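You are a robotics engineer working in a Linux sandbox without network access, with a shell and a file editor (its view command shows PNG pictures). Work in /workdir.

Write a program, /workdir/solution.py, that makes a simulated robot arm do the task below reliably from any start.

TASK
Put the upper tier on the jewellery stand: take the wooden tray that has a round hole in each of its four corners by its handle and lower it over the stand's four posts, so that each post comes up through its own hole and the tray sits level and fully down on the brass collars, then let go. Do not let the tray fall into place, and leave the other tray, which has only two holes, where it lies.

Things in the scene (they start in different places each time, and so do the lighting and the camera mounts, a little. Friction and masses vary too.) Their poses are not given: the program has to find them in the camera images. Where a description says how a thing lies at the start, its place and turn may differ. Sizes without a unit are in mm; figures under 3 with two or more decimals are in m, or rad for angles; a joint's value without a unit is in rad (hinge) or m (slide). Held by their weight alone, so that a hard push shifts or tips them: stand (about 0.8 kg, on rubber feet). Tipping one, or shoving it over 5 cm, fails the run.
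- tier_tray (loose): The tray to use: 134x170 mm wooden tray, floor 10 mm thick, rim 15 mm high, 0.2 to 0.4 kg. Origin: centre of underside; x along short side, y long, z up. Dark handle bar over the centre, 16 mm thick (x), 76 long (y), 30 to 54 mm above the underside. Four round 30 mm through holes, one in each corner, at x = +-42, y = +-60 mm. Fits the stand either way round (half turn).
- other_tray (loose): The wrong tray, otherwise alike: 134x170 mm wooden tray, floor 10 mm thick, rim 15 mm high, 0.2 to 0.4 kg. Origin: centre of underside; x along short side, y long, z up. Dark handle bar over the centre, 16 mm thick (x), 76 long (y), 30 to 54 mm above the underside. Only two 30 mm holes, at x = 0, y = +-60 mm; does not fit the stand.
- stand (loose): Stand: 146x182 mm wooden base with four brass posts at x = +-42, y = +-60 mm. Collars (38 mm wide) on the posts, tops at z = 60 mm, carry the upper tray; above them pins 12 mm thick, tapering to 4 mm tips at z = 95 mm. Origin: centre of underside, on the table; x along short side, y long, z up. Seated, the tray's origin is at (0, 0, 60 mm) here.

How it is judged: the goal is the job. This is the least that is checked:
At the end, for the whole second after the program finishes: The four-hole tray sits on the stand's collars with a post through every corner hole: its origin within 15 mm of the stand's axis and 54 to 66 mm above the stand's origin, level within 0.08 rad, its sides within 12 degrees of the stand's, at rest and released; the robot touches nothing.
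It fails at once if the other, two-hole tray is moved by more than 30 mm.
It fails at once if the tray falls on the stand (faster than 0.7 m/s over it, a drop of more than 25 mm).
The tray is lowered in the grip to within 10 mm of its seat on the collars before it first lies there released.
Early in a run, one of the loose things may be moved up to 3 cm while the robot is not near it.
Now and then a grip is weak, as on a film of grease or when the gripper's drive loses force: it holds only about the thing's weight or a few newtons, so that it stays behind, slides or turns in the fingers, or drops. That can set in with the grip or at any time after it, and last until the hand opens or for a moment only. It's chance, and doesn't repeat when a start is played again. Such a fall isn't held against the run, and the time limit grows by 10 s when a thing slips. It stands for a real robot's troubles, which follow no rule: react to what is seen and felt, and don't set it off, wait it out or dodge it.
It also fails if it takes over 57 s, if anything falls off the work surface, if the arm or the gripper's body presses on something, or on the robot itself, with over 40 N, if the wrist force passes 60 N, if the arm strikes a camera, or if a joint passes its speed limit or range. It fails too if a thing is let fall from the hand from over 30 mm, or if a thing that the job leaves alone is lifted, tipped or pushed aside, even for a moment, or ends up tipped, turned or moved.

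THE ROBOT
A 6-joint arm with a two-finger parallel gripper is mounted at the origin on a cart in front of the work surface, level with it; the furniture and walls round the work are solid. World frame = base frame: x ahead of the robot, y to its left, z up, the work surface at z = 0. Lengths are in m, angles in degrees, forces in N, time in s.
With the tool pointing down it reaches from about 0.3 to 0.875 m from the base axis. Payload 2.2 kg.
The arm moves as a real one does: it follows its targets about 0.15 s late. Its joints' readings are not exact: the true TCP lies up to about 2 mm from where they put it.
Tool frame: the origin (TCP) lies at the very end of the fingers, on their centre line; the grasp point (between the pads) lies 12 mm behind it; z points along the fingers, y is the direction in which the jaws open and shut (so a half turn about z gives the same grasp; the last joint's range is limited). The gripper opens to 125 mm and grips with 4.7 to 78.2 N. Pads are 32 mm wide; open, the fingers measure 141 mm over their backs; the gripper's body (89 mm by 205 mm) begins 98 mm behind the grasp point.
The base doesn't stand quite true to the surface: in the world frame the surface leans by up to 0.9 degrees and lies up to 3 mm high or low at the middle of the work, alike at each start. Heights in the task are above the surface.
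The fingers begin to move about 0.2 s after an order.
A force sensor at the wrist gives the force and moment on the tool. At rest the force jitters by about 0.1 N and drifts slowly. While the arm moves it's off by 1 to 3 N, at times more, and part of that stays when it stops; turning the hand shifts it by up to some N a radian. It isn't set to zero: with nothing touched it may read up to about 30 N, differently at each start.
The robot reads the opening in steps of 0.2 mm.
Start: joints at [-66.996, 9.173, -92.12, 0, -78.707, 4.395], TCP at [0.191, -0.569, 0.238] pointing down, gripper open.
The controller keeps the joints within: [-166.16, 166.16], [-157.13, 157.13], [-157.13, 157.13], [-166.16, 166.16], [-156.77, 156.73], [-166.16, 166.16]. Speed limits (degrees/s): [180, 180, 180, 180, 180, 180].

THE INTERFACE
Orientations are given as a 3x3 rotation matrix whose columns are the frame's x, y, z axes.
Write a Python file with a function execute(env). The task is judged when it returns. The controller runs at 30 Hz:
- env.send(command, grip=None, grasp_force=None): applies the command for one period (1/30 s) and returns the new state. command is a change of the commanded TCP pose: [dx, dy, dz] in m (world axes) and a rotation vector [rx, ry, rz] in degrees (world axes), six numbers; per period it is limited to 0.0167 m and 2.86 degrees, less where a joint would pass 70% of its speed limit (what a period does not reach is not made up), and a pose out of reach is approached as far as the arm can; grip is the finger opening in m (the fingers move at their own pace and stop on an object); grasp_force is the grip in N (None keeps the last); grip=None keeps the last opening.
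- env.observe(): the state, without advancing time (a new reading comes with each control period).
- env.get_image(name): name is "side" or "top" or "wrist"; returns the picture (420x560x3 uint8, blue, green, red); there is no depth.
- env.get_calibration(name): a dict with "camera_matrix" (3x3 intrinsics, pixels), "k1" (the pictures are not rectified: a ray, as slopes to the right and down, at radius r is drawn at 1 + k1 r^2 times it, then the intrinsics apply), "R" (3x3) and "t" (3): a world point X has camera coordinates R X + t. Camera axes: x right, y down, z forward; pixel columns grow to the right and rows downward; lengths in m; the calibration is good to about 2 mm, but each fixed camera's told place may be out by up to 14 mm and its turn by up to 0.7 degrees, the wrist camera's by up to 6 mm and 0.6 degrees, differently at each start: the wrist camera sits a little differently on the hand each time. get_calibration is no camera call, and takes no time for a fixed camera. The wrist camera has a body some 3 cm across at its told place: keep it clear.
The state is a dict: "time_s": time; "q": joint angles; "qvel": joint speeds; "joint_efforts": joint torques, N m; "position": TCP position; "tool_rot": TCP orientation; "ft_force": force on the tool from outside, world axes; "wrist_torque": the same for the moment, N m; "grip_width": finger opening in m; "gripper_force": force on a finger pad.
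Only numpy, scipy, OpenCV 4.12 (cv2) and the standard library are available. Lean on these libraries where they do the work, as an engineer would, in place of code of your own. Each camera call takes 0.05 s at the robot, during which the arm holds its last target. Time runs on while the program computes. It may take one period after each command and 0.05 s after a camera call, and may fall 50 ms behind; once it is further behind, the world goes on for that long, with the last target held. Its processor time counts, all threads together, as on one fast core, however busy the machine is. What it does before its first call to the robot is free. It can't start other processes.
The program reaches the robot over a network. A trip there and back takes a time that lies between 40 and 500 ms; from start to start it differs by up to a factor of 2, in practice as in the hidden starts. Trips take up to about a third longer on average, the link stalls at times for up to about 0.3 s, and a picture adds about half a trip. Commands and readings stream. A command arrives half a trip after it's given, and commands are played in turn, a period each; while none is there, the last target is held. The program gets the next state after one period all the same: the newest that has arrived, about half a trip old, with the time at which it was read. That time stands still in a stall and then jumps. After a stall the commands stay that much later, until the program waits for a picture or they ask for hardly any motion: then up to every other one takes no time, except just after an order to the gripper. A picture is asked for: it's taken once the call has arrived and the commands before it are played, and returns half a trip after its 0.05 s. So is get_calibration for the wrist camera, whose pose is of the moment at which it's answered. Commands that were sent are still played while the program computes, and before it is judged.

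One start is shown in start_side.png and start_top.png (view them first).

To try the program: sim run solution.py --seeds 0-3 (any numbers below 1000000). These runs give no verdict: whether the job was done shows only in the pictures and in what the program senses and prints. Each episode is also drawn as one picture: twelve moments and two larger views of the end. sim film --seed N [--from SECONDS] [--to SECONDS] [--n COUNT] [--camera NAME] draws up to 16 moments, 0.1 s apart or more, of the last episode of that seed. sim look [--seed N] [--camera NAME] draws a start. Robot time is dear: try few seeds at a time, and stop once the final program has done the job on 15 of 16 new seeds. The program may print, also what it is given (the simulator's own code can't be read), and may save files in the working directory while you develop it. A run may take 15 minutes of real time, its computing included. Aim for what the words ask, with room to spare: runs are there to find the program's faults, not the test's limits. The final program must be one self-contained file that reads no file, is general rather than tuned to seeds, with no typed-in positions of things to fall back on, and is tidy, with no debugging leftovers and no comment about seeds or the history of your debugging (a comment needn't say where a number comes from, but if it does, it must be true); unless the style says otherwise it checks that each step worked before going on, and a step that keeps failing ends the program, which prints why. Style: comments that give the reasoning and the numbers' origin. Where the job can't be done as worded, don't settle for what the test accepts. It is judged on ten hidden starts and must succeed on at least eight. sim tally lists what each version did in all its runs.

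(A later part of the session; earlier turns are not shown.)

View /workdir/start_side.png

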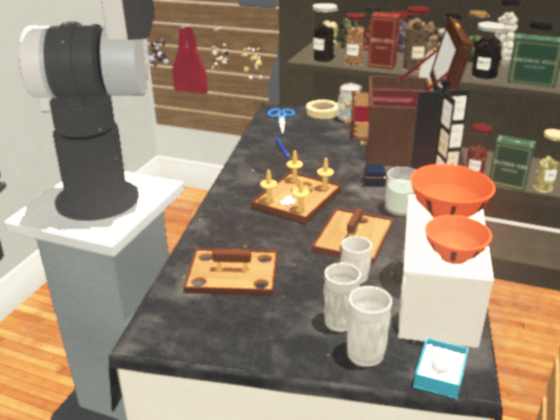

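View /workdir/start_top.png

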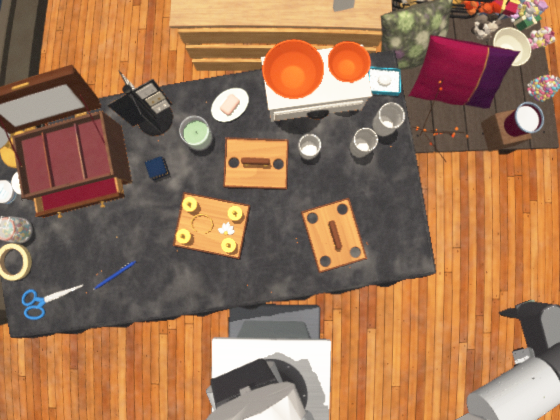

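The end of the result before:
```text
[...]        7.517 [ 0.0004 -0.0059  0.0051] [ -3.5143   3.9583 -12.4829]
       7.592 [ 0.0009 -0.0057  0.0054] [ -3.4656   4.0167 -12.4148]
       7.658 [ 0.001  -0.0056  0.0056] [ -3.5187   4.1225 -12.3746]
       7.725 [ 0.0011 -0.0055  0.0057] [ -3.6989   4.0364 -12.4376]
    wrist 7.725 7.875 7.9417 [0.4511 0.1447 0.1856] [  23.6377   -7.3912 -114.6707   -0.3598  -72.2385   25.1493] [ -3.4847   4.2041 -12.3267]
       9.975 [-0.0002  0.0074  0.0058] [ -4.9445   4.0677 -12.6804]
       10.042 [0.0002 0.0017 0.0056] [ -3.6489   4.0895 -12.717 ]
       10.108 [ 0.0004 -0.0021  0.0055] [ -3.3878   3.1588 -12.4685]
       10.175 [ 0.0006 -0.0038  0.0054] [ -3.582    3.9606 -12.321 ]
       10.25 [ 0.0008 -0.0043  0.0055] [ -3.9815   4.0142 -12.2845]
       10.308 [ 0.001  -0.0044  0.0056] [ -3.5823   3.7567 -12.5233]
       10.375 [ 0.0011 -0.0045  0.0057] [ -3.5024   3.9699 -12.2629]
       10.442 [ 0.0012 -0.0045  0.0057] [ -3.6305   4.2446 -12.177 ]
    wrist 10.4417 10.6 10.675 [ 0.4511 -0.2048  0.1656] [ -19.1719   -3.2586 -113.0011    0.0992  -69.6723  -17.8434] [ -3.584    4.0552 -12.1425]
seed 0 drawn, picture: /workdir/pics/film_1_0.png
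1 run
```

```bash
cd /workdir; python3 -c "
import cv2,numpy as np,pickle
L=pickle.load(open('dev/probe.pkl','rb'))
im=[l[1] for l in L[3:]]
cv2.imwrite('m.png',np.vstack([np.hstack(im[0:3]),np.hstack(im[3:6])]))
for l in L:
  if l[0]=='wrist':
    c,s=l[2:];R=s['tool_rot'];print(R.T@(-c['R'].T@c['t']-s['position']),(R.T@c['R'].T).round(4).ravel())
"
```

View /workdir/m.png

```text
[ 0.07017154 -0.0141419  -0.20538367] [ 7.000e-04 -9.758e-01 -2.186e-01  1.000e+00  5.000e-04  8.000e-04
 -6.000e-04 -2.186e-01  9.758e-01]
[ 0.07015902 -0.01414255 -0.20538124] [ 7.000e-04 -9.758e-01 -2.186e-01  1.000e+00  6.000e-04  8.000e-04
 -6.000e-04 -2.186e-01  9.758e-01]
[ 0.07015757 -0.01414754 -0.20535271] [ 7.000e-04 -9.758e-01 -2.186e-01  1.000e+00  5.000e-04  8.000e-04
 -6.000e-04 -2.186e-01  9.758e-01]
[ 0.07017207 -0.01413895 -0.20540309] [ 7.000e-04 -9.758e-01 -2.185e-01  1.000e+00  5.000e-04  7.000e-04
 -6.000e-04 -2.185e-01  9.758e-01]
[ 0.07016009 -0.01415716 -0.20540188] [ 7.000e-04 -9.758e-01 -2.185e-01  1.000e+00  6.000e-04  7.000e-04
 -6.000e-04 -2.185e-01  9.758e-01]
```

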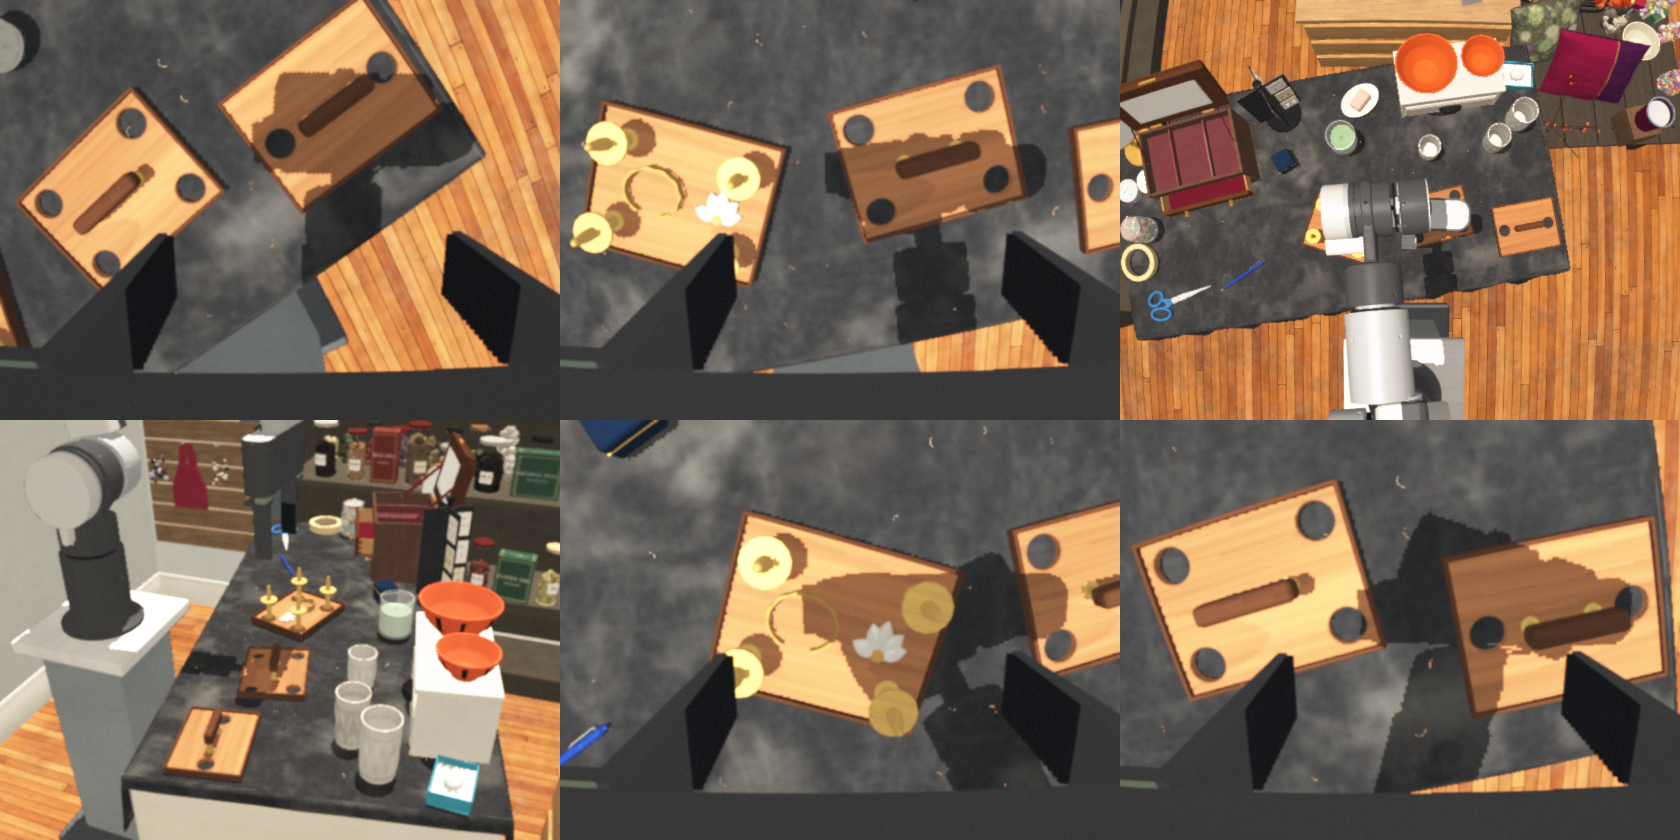

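```bash
cd /workdir; python3 -c "
import cv2,numpy as np,pickle
L=pickle.load(open('dev/probe.pkl','rb'))
a=L[7][1][70:330,130:420]; b=L[8][1][40:300,0:290]; c=L[6][1][140:400,100:390]
def ch(im):
  f=cv2.GaussianBlur(im,(0,0),0.7).astype(np.float32)+1;B,G,R=cv2.split(f)
  return [im,cv2.applyColorMap(np.clip((R-B)/(R+B)*300,0,255).astype('u1'),cv2.COLORMAP_TURBO),cv2.applyColorMap(np.clip((G/R-.4)*400,0,255).astype('u1'),cv2.COLORMAP_TURBO)]
m=np.vstack([np.hstack(ch(x)) for x in (a,b,c)])
cv2.imwrite('m.png',cv2.resize(m,None,fx=2.2,fy=2.2,interpolation=cv2.INTER_CUBIC))
"
```

View /workdir/m.png

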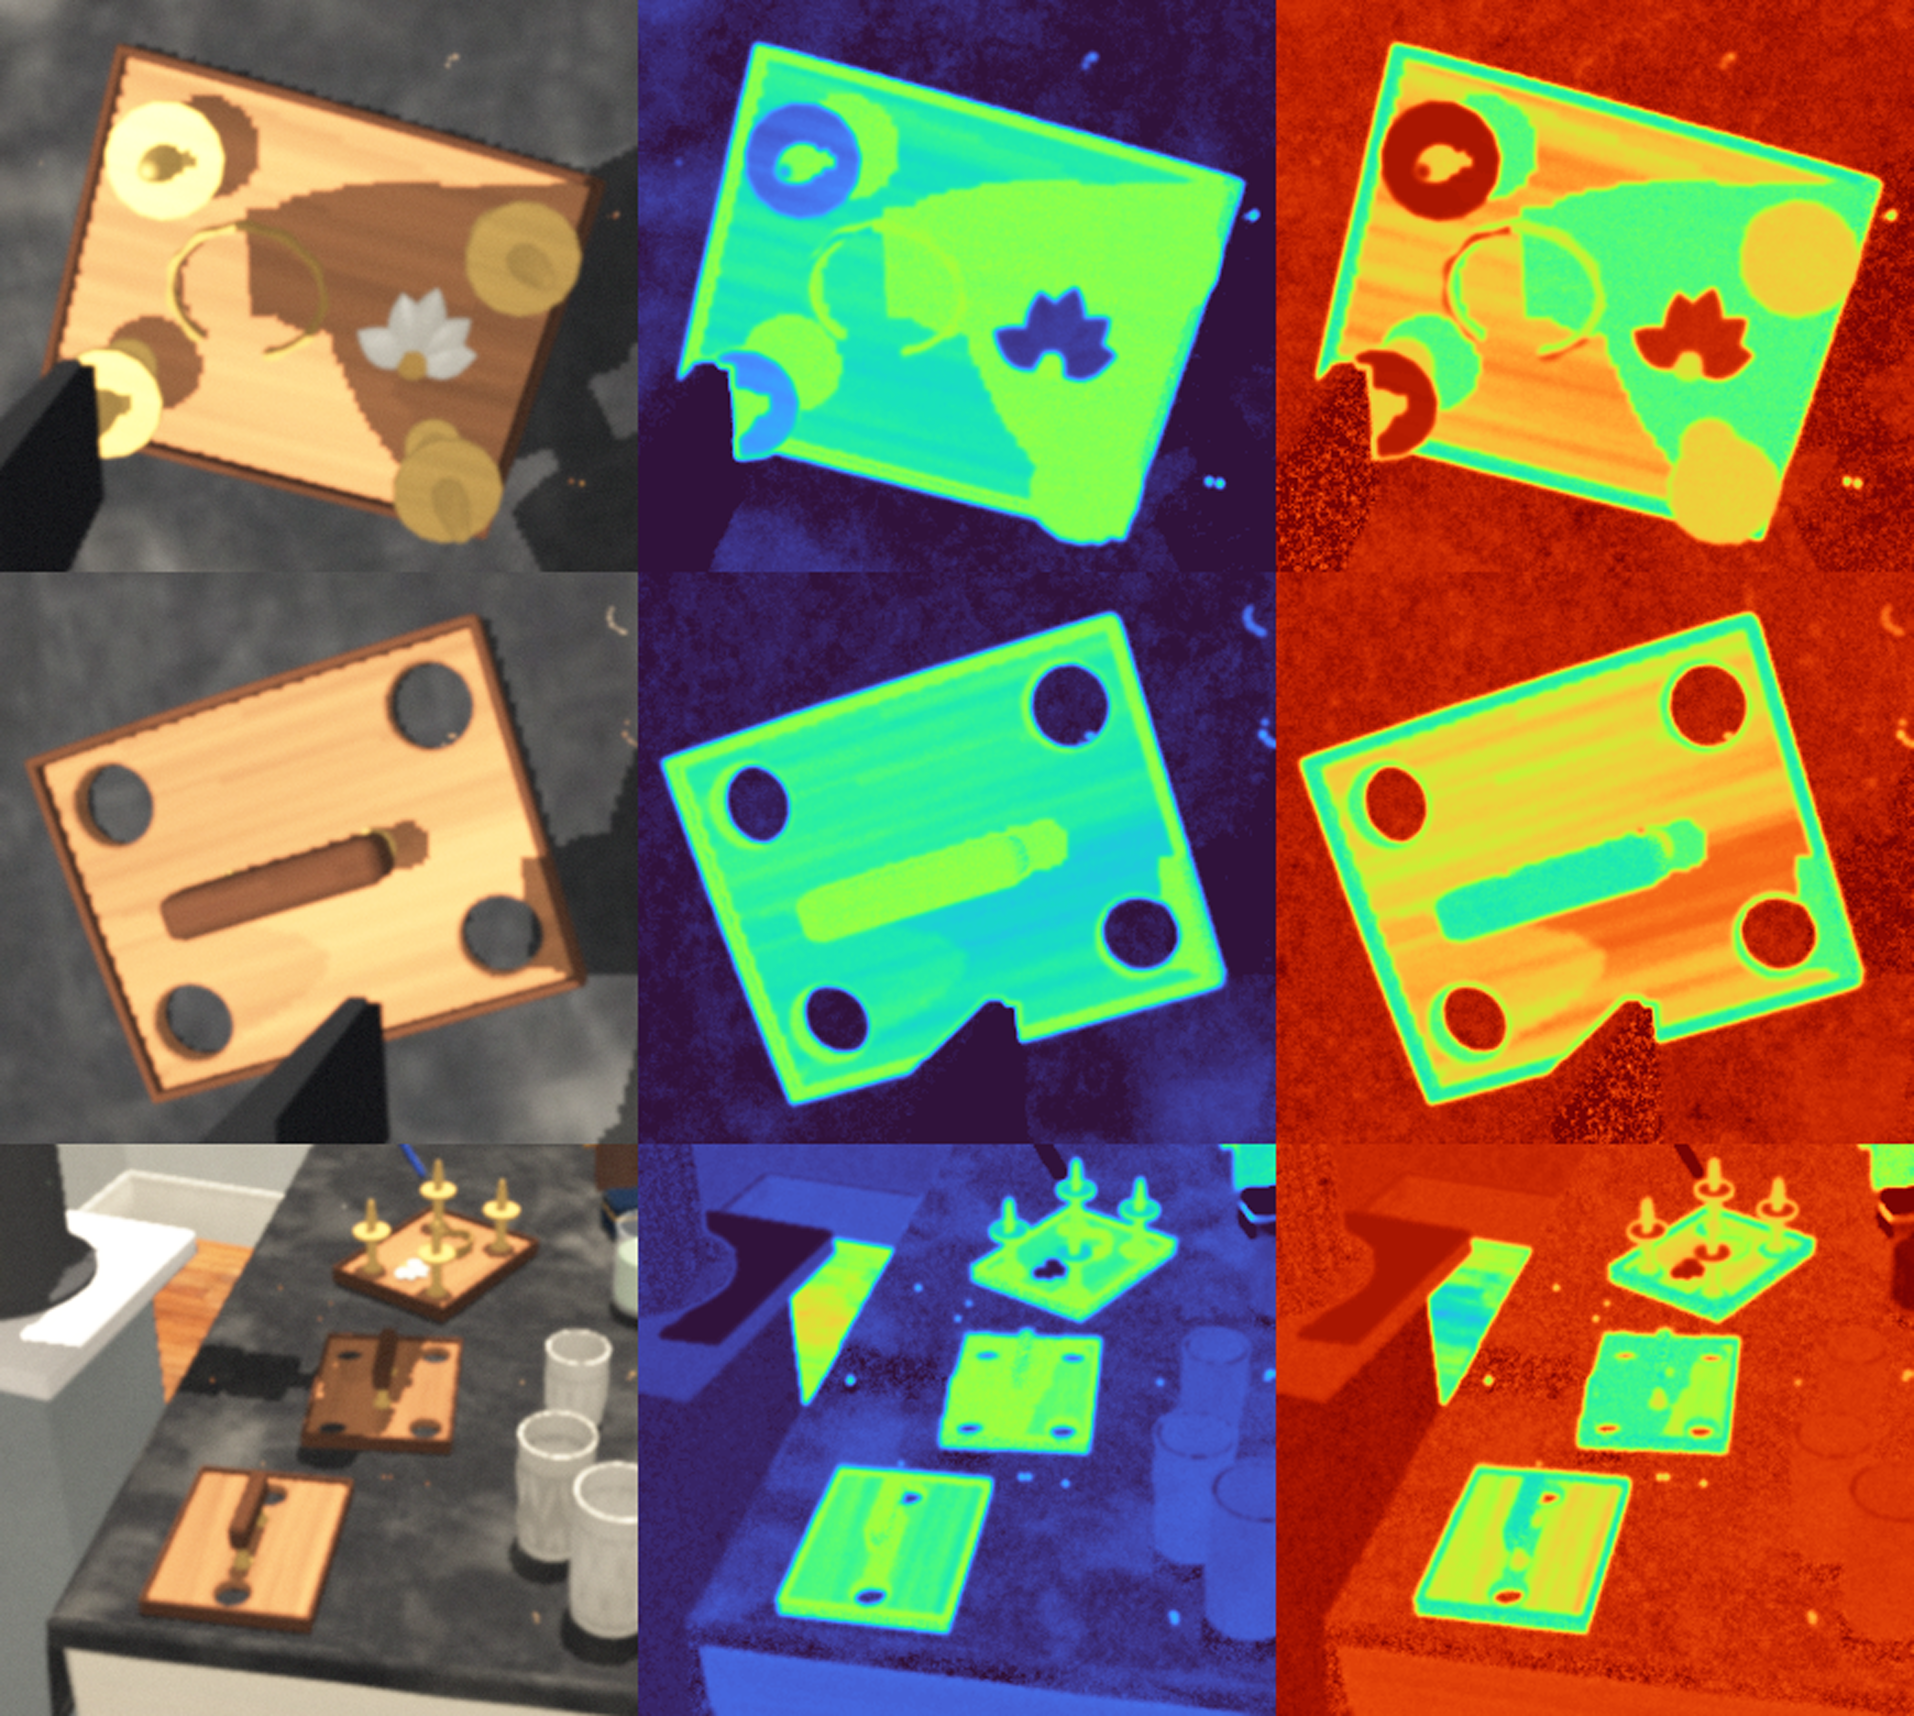

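```bash
cd /workdir; python3 -c "
import cv2,numpy as np,pickle
L=pickle.load(open('dev/probe.pkl','rb'))
ims=[L[7][1][70:330,130:420], L[6][1][140:400,100:390], cv2.imread('pics/look_2.png')[80:340,130:420],cv2.imread('pics/look_4.png')[80:340,150:440]]
def ch(im):
  f=cv2.GaussianBlur(im.astype(np.float32),(0,0),0.7);B,G,R=cv2.split(f)
  return np.vstack([im,cv2.applyColorMap(np.clip((G-(R+B)/2)/(R+G+B+30)*1500+100,0,255).astype('u1'),cv2.COLORMAP_TURBO)])
m=np.hstack([ch(x) for x in ims])
cv2.imwrite('m.png',cv2.resize(m,None,fx=1.7,fy=1.7,interpolation=cv2.INTER_CUBIC))
cv2.imwrite('m2.png',cv2.resize(np.hstack([L[0][1],L[1][1]]),None,fx=1.75,fy=1.75,interpolation=cv2.INTER_CUBIC))
"
```

View /workdir/m.png

View /workdir/m2.png

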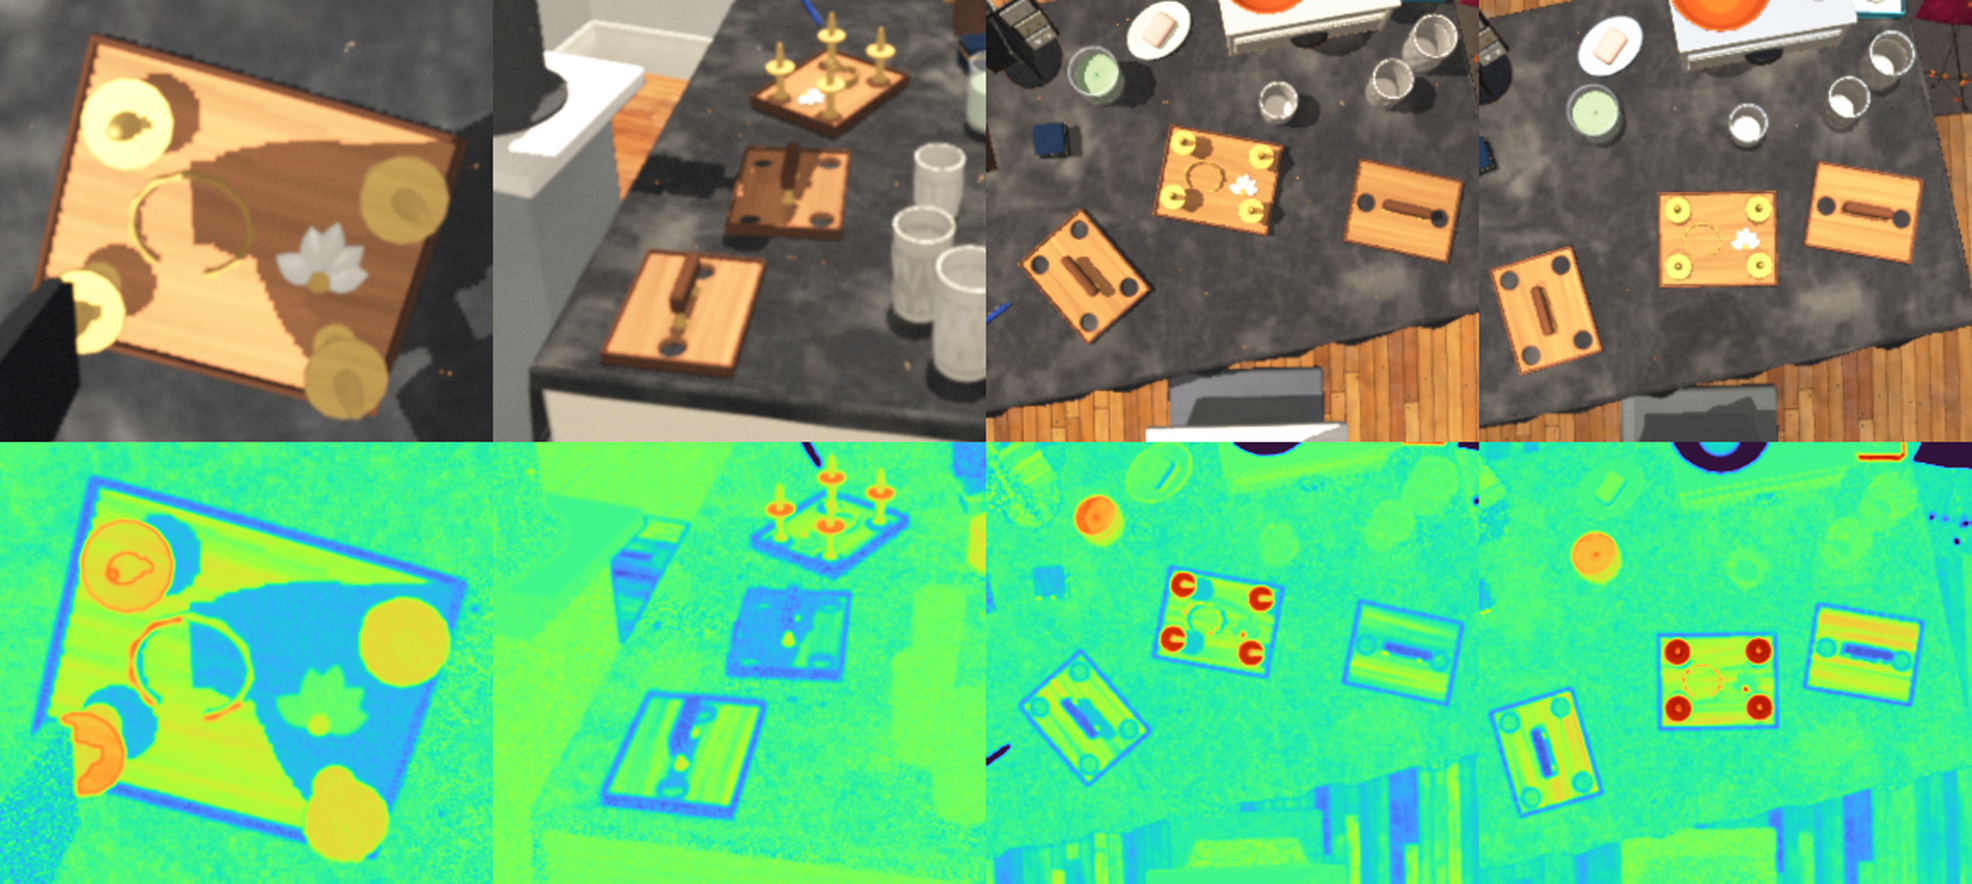

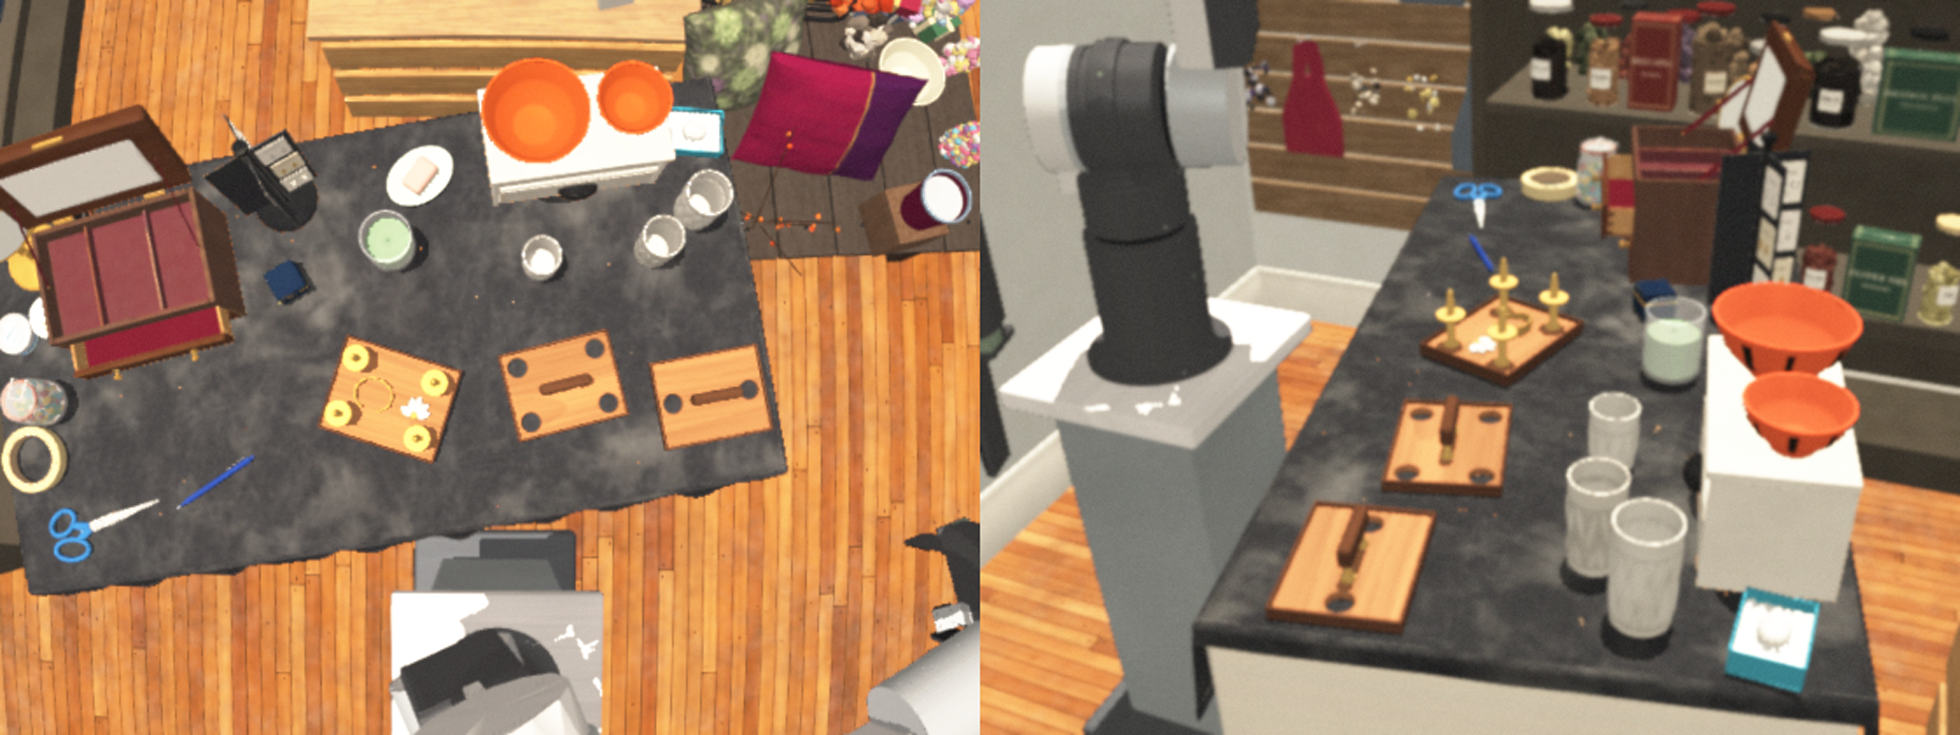

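```bash
cd /workdir; python3 -c "
import cv2,numpy as np,pickle
L=pickle.load(open('dev/probe.pkl','rb'))
def tri(a,b):
  P=[];u=[]
  for l,p in zip(L[:2],(a,(b[0]-980,b[1]))):
    c=l[2];P.append(np.c_[c['R'],c['t']]);u.append(cv2.undistortPoints(np.array([[p]])/1.75,c['camera_matrix'],np.array([c['k1'],0,0,0]))[0].T)
  X=cv2.triangulatePoints(*P,*u);return (X[:3,0]/X[3,0]).round(3)
print('small',tri((542,256),(1615,407)),'mid',tri((663,238),(1598,474)),'big',tri((708,195),(1648,520)),'candle',tri((386,238),(1675,311)),'bowl',tri((536,108),(1786,320)),'collar',tri((417,438),(1502,332)),'hole',tri((673,403),(1340,603)),'black',tri((232,122),(1768,140)),'box',tri((200,195),(1730,135)))
"
```

```text
small [ 0.648 -0.063  0.083] mid [ 0.67  -0.233  0.114] big [ 0.732 -0.298  0.123] candle [0.672 0.16  0.098] bowl [ 0.818 -0.05   0.216] collar [0.418 0.131 0.037] hole [ 0.427 -0.289 -0.076] black [0.764 0.333 0.282] box [0.694 0.381 0.26 ]
```

```bash
cd /workdir; cat > dev/vis.py <<'E'
from collections import namedtuple
from itertools import product

import cv2
import numpy as np
from numpy.lib.stride_tricks import sliding_window_view
from scipy.optimize import least_squares
from scipy.spatial.transform import Rotation

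# ---------------------------------------------------------------- geometry
# Poses are 4x4 matrices; lengths are in m and angles in degrees.

# From the task's description.
TRAY_HALF = (0.067, 0.085)
STAND_HALF = (0.073, 0.091)
POSTS = [(x, y) for x in (-0.042, 0.042) for y in (-0.060, 0.060)]
FLOOR_Z, RIM_Z = 0.010, 0.015
HOLE_RADIUS, COLLAR_RADIUS = 0.015, 0.019
SEAT_Z, PIN_TIP_Z = 0.060, 0.095
# Not in the description: measured in wrist pictures.
RIM_WIDTH = 0.004
STAND_RIM_Z = 0.018


def pose(xyz=(0, 0, 0), rotvec=(0, 0, 0)):
    T = np.eye(4)
    T[:3, :3] = Rotation.from_rotvec(rotvec, degrees=True).as_matrix()
    T[:3, 3] = xyz
    return T


def nudged(T, xyz=(0, 0, 0), rotvec=(0, 0, 0)):
    """T shifted, and turned about its own origin, both in world axes."""
    out = pose(T[:3, 3] + xyz, rotvec)
    out[:3, :3] = out[:3, :3] @ T[:3, :3]
    return out


def apply(T, points):
    return points @ T[:3, :3].T + T[:3, 3]


def difference(a, b):
    """The shift and the rotation vector that take pose a to pose b."""
    turn = Rotation.from_matrix(b[:3, :3] @ a[:3, :3].T)
    return b[:3, 3] - a[:3, 3], turn.as_rotvec(degrees=True)


def yaw_of(T):
    return np.degrees(np.arctan2(T[1, 0], T[0, 0]))


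def tilt_of(T):
    return np.degrees(np.arccos(min(1.0, abs(T[2, 2]))))


def box(xs, ys, zs):
    return np.array(list(product(xs, ys, zs)))


# ------------------------------------------------------------------ vision
# A thing is modelled as points on its edges. Across each edge one colour
# feature falls along the point's normal. The first two features are ratios,
# so the arm's hard shadows hardly show in them.
WOOD, BRASS, LIGHT = range(3)
# Least slope per pixel that counts as an edge: about a third of a real one's.
EDGE_SLOPE = np.array([0.035, 0.025, 0.06])
DIRECTIONS = 12

# Where a wall faces the camera, the edge seen is the wall's foot: z_low.
Model = namedtuple("Model", "points normals z_low feature")
Fit = namedtuple("Fit", "pose support seen")


def rectangle_edges(half, z, z_low, feature, count):
    rows = []
    for axis, sign in product((0, 1), (-1, 1)):
        for along in np.linspace(-0.93, 0.93, count):
            point, normal = np.zeros(2), np.zeros(2)
            point[axis], point[1 - axis] = sign * half[axis], along * half[1 - axis]
            normal[axis] = sign
            rows.append([*point, z, *normal, 0, z_low, feature])
    return rows


def circle_edges(radius, z, z_low, feature, outward, count):
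    rows = []
    for centre, angle in product(POSTS, np.arange(count) * 2 * np.pi / count):
        radial = np.array([np.cos(angle), np.sin(angle)])
        rows.append([*(centre + radius * radial), z, *(outward * radial), 0, z_low, feature])
    return rows


def make_model(rows):
    rows = np.array(rows)
    return Model(rows[:, :3], rows[:, 3:6], rows[:, 6], rows[:, 7].astype(int))


TRAY = make_model(
    rectangle_edges(TRAY_HALF, RIM_Z, 0, WOOD, 18)
    + rectangle_edges(np.subtract(TRAY_HALF, RIM_WIDTH), RIM_Z, RIM_Z, LIGHT, 6)
    + circle_edges(HOLE_RADIUS, FLOOR_Z, 0, WOOD, -1, 10)
    + circle_edges(HOLE_RADIUS, FLOOR_Z, FLOOR_Z, LIGHT, -1, 10))
STAND = make_model(
    rectangle_edges(STAND_HALF, STAND_RIM_Z, 0, WOOD, 18)
    + circle_edges(COLLAR_RADIUS, SEAT_Z, SEAT_Z, BRASS, 1, 18))


class View:
    """One undistorted picture, with its camera's pose and its colour features."""

    def __init__(self, image, calibration, camera_pose):
        self.K = np.asarray(calibration["camera_matrix"])
        self.camera_pose = camera_pose
        self.from_world = np.linalg.inv(camera_pose)
        image = cv2.undistort(image, self.K, np.array([calibration["k1"], 0, 0, 0]))
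        b, g, r = cv2.split(cv2.GaussianBlur(image.astype(np.float32), (0, 0), 0.8))
        # The constants keep the noise of dark or grey pixels out of the ratios.
        self.features = [(r - b) / (r + b + 20), (g - b) / (np.abs(r - b) + 40),
                         np.log(r + g + b + 30)]
        self.slopes = [[cv2.Sobel(f, cv2.CV_32F, *d, scale=1 / 8) for d in ((1, 0), (0, 1))]
                       for f in self.features]
        self.hidden = np.ones(image.shape[:2], np.uint8)
        self.hidden[3:-3, 3:-3] = 0

    def project(self, points, T=np.eye(4)):
        p = apply(self.from_world @ T, points) @ self.K.T
        return p[:, :2] / p[:, 2:]

    def hide(self, corners, T):
        """Ignore what lies behind a convex body."""
        hull = cv2.convexHull(self.project(corners, T).astype(np.int32))
        cv2.fillConvexPoly(self.hidden, hull, 1)

    def edges(self, model, T):
        """The model's edge points as seen from here, their pixels and pixel normals."""
        eye = apply(np.linalg.inv(T), self.camera_pose[:3, 3])
        points = model.points.copy()
        facing = np.einsum("ij,ij->i", eye - points, model.normals) > 0
        points[facing, 2] = model.z_low[facing]
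        pixels = self.project(points, T)
        tangents = model.normals[:, [1, 0, 2]] * (-1e-3, 1e-3, 0)
        normals = (self.project(points + tangents, T) - pixels)[:, ::-1] * (-1, 1)
        return points, pixels, normals / np.linalg.norm(normals, axis=1, keepdims=True)

    def visible(self, pixels):
        return sample(self.hidden, pixels[None], cv2.BORDER_REPLICATE)[0] == 0

    def match(self, model, T, reach):
        """Find each visible model point's edge within reach pixels along its normal."""
        points, pixels, normals = self.edges(model, T)
        offsets = np.arange(-reach, reach + 0.1, 0.25)
        lines = pixels[:, None] + offsets[:, None] * normals[:, None]
        fall = np.zeros(lines.shape[:2])
        for feature in np.unique(model.feature):
            rows = model.feature == feature
            gx, gy = (sample(s, lines[rows]) for s in self.slopes[feature])
            nx, ny = normals[rows].T[:, :, None]
            across, along = -(gx * nx + gy * ny), gx * ny - gy * nx
            # Edges that cross the model's at more than 35 degrees are not its own.
            fall[rows] = across * (across * 0.7 > np.abs(along)) / EDGE_SLOPE[feature]
        fall = cv2.GaussianBlur(fall, (7, 1), 2)
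        best = np.argmax(fall * (1 - 0.3 * np.abs(offsets) / reach), axis=1)
        seen = self.visible(pixels)
        found = seen & (fall.max(axis=1) > 1) & (best > 0) & (best < len(offsets) - 1)
        targets = lines[np.arange(len(best)), best]
        return points[found], targets[found], normals[found], seen

    def edge_maps(self, step):
        """Coarse maps, by feature and direction, of where there is an edge."""
        height, width = self.hidden.shape
        maps = np.zeros((3, DIRECTIONS, height // step + 1, width // step + 1), np.uint8)
        for feature, (gx, gy) in enumerate(self.slopes):
            rows, cols = np.nonzero(cv2.magnitude(gx, gy) > EDGE_SLOPE[feature])
            bins = direction_bin(-gx[rows, cols], -gy[rows, cols])
            for spread in (-0.9, 0, 0.9):
                maps[feature, np.rint(bins + spread / 2).astype(int) % DIRECTIONS,
                     rows // step, cols // step] = 2
        # A hidden point counts as half found: it says nothing either way.
        hidden = self.hidden[::step, ::step] > 0
        maps[:, :, :hidden.shape[0], :hidden.shape[1]][:, :, hidden] = 1
        return maps


def sample(image, pixels, border=cv2.BORDER_CONSTANT):
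    return cv2.remap(image, pixels.astype(np.float32), None, cv2.INTER_LINEAR, borderMode=border)


def direction_bin(dx, dy):
    return np.arctan2(dy, dx) * DIRECTIONS / (2 * np.pi)


def search(view, model, guesses, radius, step, keep):
    """Slide each guess up to radius metres across the picture; return the best poses."""
    depth = np.median([apply(view.from_world, T[:3, 3])[2] for T in guesses])
    half = int(np.ceil(radius * view.K[0, 0] / depth / step))
    pad = 2 * half + 1
    maps = np.pad(view.edge_maps(step), ((0, 0), (0, 0), (pad, pad), (pad, pad)))
    windows = sliding_window_view(maps, (pad, pad), axis=(2, 3))
    limit = np.array(windows.shape[3:1:-1]) - 1
    ranked = []
    for T in guesses:
        _, pixels, normals = view.edges(model, T)
        cols, rows = np.clip((pixels + 0.5) // step + pad - half, 0, limit).astype(int).T
        bins = np.rint(direction_bin(*normals.T)).astype(int) % DIRECTIONS
        votes = windows[model.feature, bins, rows, cols].sum(axis=0, dtype=np.uint16)
        _, score, _, at = cv2.minMaxLoc(votes)
        ranked.append((score, T, (np.array(at) - half) * step))
    ranked.sort(key=lambda entry: -entry[0])
    poses = []
    for _, T, shift in ranked[:keep]:
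        # The shifted origin is where its new ray meets its old height.
        pixel = view.project(np.zeros((1, 3)), T)[0] + shift
        ray = view.camera_pose[:3, :3] @ np.linalg.solve(view.K, [*pixel, 1])
        eye = view.camera_pose[:3, 3]
        poses.append(nudged(T, eye + ray * (T[2, 3] - eye[2]) / ray[2] - T[:3, 3]))
    return poses


def refine(view, model, start, spread, reaches):
    """Fit the pose to the edges. spread: how far (x, y, z, rx, ry, rz) may be from start."""
    spread = np.asarray(spread)
    x = np.zeros(6)

    def at(x):
        return nudged(start, *np.split(x * spread, 2))

    for reach in reaches:
        points, targets, normals, _ = view.match(model, at(x), reach)
        if len(points) < 12:
            break

        def residuals(x):
            miss = np.einsum("ij,ij->i", view.project(points, at(x)) - targets, normals)
            # Scaled so that the cost levels off for misses beyond a third of the reach.
            return np.r_[miss / np.hypot(1, 3 * miss / reach), x]

        x = least_squares(residuals, x, method="lm", ftol=1e-3, max_nfev=40).x
    points, _, _, seen = view.match(model, at(x), 2)
    return Fit(at(x), len(points) / max(1, seen.sum()), seen.mean())
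E
cat > dev/t1.py <<'E'
import sys,pickle,time; sys.path.insert(0,'dev')
from vis import *
np.set_printoptions(precision=4,suppress=True,linewidth=160)
def cp(c):
    T=np.eye(4);T[:3,:3]=c['R'];T[:3,3]=c['t'];return np.linalg.inv(T)
def draw(im,c,v,fits):
    im=cv2.resize(cv2.undistort(im,c['camera_matrix'],np.array([c['k1'],0,0,0])),None,fx=2,fy=2)
    for m,f in fits:
        for p in v.edges(m,f.pose)[1]: cv2.circle(im,tuple(np.rint(p*2+.5).astype(int)),1,(255,0,0),-1)
    return im
if __name__=='__main__':
  L=pickle.load(open('dev/probe.pkl','rb'))
  c=L[0][2];out=[]
  G=[pose((x,y,0),(0,0,a)) for x in np.arange(.3,.8,.15) for y in np.arange(-.45,.5,.15) for a in range(0,180,6)]
  for im in [cv2.imread(f'pics/look_{i}.png') for i in range(1,7)]+[cv2.imread('start_top.png'),L[0][1]]:
    t=time.time();v=View(im,c,cp(c));fits=[]
    for m in (TRAY,STAND):
        F=[refine(v,m,T,(.02,.02,.01,1,1,10),(4,3,2)) for T in search(v,m,G,.08,2,8)]
        f=max(F,key=lambda f:f.support);fits.append((m,f))
        print(f.pose[:3,3],round(yaw_of(f.pose),1),[round(g.support,2) for g in F],time.time()-t)
  for k in (3,4,7,8,1,6):
    n,im,c,s=L[k];v=View(im,c,cp(c))
    for m,f in fits:
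        t=time.time()
        G=[nudged(f.pose,(0,0,-f.pose[2,3]),(0,0,a)) for a in range(-12,13,4)]
        F=[refine(v,m,T,(.02,.02,.01,1.5,1.5,10),(8,4,2,2) if n=='wrist' else (4,3,2)) for T in search(v,m,G,.06,4 if n=='wrist' else 2,2)]
        g=max(F,key=lambda f:f.support)
        print(k,n,m is TRAY,g.pose[:3,3],round(yaw_of(g.pose),1),g.pose[:2,2]*57.3,g[1:],time.time()-t)
E
python3 dev/t1.py
```

```text
[ 0.4622 -0.2964 -0.0016] 97.1 [np.float64(1.0), np.float64(1.0), np.float64(0.55), np.float64(0.55), np.float64(1.0), np.float64(0.55), np.float64(0.44), np.float64(0.55)] 0.8440713882446289
[0.4355 0.2221 0.007 ] 2.1 [np.float64(1.0), np.float64(1.0), np.float64(1.0), np.float64(1.0), np.float64(1.0), np.float64(1.0), np.float64(1.0), np.float64(1.0)] 1.5807063579559326
[ 0.4124  0.2588 -0.0061] 131.3 [np.float64(1.0), np.float64(1.0), np.float64(1.0), np.float64(0.55), np.float64(0.55), np.float64(0.55), np.float64(0.55), np.float64(0.55)] 0.8724136352539062
[ 0.5613  0.0503 -0.0019] 169.4 [np.float64(1.0), np.float64(1.0), np.float64(1.0), np.float64(0.46), np.float64(0.46), np.float64(1.0), np.float64(0.45), np.float64(1.0)] 1.6501882076263428
[ 0.4632 -0.1948 -0.0027] 86.6 [np.float64(0.99), np.float64(0.99), np.float64(0.55), np.float64(0.55), np.float64(0.45), np.float64(0.45), np.float64(0.43), np.float64(0.43)] 0.7549126148223877
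[ 0.5404  0.233  -0.0054] 1.2 [np.float64(1.0), np.float64(1.0), np.float64(1.0), np.float64(1.0), np.float64(1.0), np.float64(1.0), np.float64(1.0), np.float64(1.0)] 1.5992615222930908
[0.3599 0.2516 0.0123] 106.5 [np.float64(1.0), np.float64(1.0), np.float64(1.0), np.float64(1.0), np.float64(0.55), np.float64(1.0), np.float64(0.55), np.float64(1.0)] 0.8096766471862793
[ 0.4685 -0.012   0.011 ] 0.7 [np.float64(1.0), np.float64(1.0), np.float64(1.0), np.float64(0.51), np.float64(0.51), np.float64(0.46), np.float64(0.48), np.float64(0.44)] 1.588953971862793
[ 0.5104 -0.0678 -0.012 ] 1.0 [np.float64(1.0), np.float64(1.0), np.float64(1.0), np.float64(1.0), np.float64(1.0), np.float64(1.0), np.float64(1.0), np.float64(1.0)] 0.8600549697875977
[ 0.4655 -0.2783 -0.0095] 171.7 [np.float64(1.0), np.float64(1.0), np.float64(1.0), np.float64(1.0), np.float64(0.47), np.float64(0.47), np.float64(0.4), np.float64(0.4)] 1.552053689956665
[ 0.5455  0.0746 -0.0057] 36.0 [np.float64(1.0), np.float64(1.0), np.float64(1.0), np.float64(1.0), np.float64(1.0), np.float64(1.0), np.float64(0.55), np.float64(0.55)] 0.8153793811798096
[ 0.5125 -0.2613 -0.0031] 10.7 [np.float64(1.0), np.float64(1.0), np.float64(1.0), np.float64(1.0), np.float64(1.0), np.float64(1.0), np.float64(0.41), np.float64(0.47)] 1.4946367740631104
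[ 0.4307 -0.1277 -0.0091] 106.4 [np.float64(1.0), np.float64(1.0), np.float64(0.55), np.float64(0.55), np.float64(1.0), np.float64(0.55), np.float64(0.55), np.float64(0.46)] 0.732651948928833
[ 0.4571  0.1965 -0.0059] 168.8 [np.float64(1.0), np.float64(1.0), np.float64(1.0), np.float64(1.0), np.float64(0.42), np.float64(0.42), np.float64(0.4), np.float64(0.44)] 1.5216686725616455
[ 0.4698 -0.0943  0.0061] 13.9 [np.float64(1.0), np.float64(1.0), np.float64(0.55), np.float64(1.0), np.float64(0.55), np.float64(0.43), np.float64(0.42), np.float64(0.46)] 0.8623855113983154
[0.4497 0.1649 0.0071] 162.3 [np.float64(1.0), np.float64(1.0), np.float64(1.0), np.float64(0.53), np.float64(0.49), np.float64(0.51), np.float64(1.0), np.float64(0.4)] 1.6726195812225342
3 wrist True [ 0.4606 -0.0942  0.0046] 14.6 [-0.4141 -0.3088] (np.float64(0.9034090909090909), np.float64(1.0)) 0.10373830795288086
3 wrist False [0.4516 0.1584 0.    ] 154.3 [-0.0804  0.0623] (np.float64(0.4), np.float64(0.06944444444444445)) 0.030267715454101562
4 wrist True [ 0.4709 -0.0831  0.003 ] 14.7 [-0.9864 -0.2829] (np.float64(0.9886363636363636), np.float64(1.0)) 0.10585808753967285
4 wrist False [0.4376 0.1632 0.0072] 163.1 [-0.0226 -0.7334] (np.float64(0.7588652482269503), np.float64(0.9791666666666666)) 0.13440227508544922
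7 wrist True [ 0.4701 -0.0858 -0.0015] 14.0 [ 0.6388 -0.1463] (np.float64(0.9047619047619048), np.float64(0.4772727272727273)) 0.10150837898254395
7 wrist False [0.4386 0.1626 0.007 ] 163.2 [-0.3409 -0.3942] (np.float64(0.8541666666666666), np.float64(1.0)) 0.09606075286865234
8 wrist True [ 0.4698 -0.0838  0.0043] 14.6 [-0.2032 -0.7006] (np.float64(0.9655172413793104), np.float64(0.9886363636363636)) 0.11108207702636719
8 wrist False [0.5097 0.1138 0.    ] 170.3 [-0.0944  0.0377] (np.float64(0.0), np.float64(0.09027777777777778)) 0.03197598457336426
1 side True [ 0.4578 -0.09    0.0007] 14.6 [ 0.3867 -0.1   ] (np.float64(0.8409090909090909), np.float64(1.0)) 0.09983563423156738
1 side False [ 0.4292  0.1825 -0.0029] 163.6 [ 0.3642 -0.5397] (np.float64(0.9236111111111112), np.float64(1.0)) 0.0921933650970459
6 side True [ 0.4673 -0.0761 -0.    ] 14.4 [-0.2623 -0.1622] (np.float64(0.7670454545454546), np.float64(1.0)) 0.09912991523742676
6 side False [ 0.4293  0.1822 -0.0028] 163.6 [ 0.3815 -0.5497] (np.float64(0.9236111111111112), np.float64(1.0)) 0.09251999855041504
```

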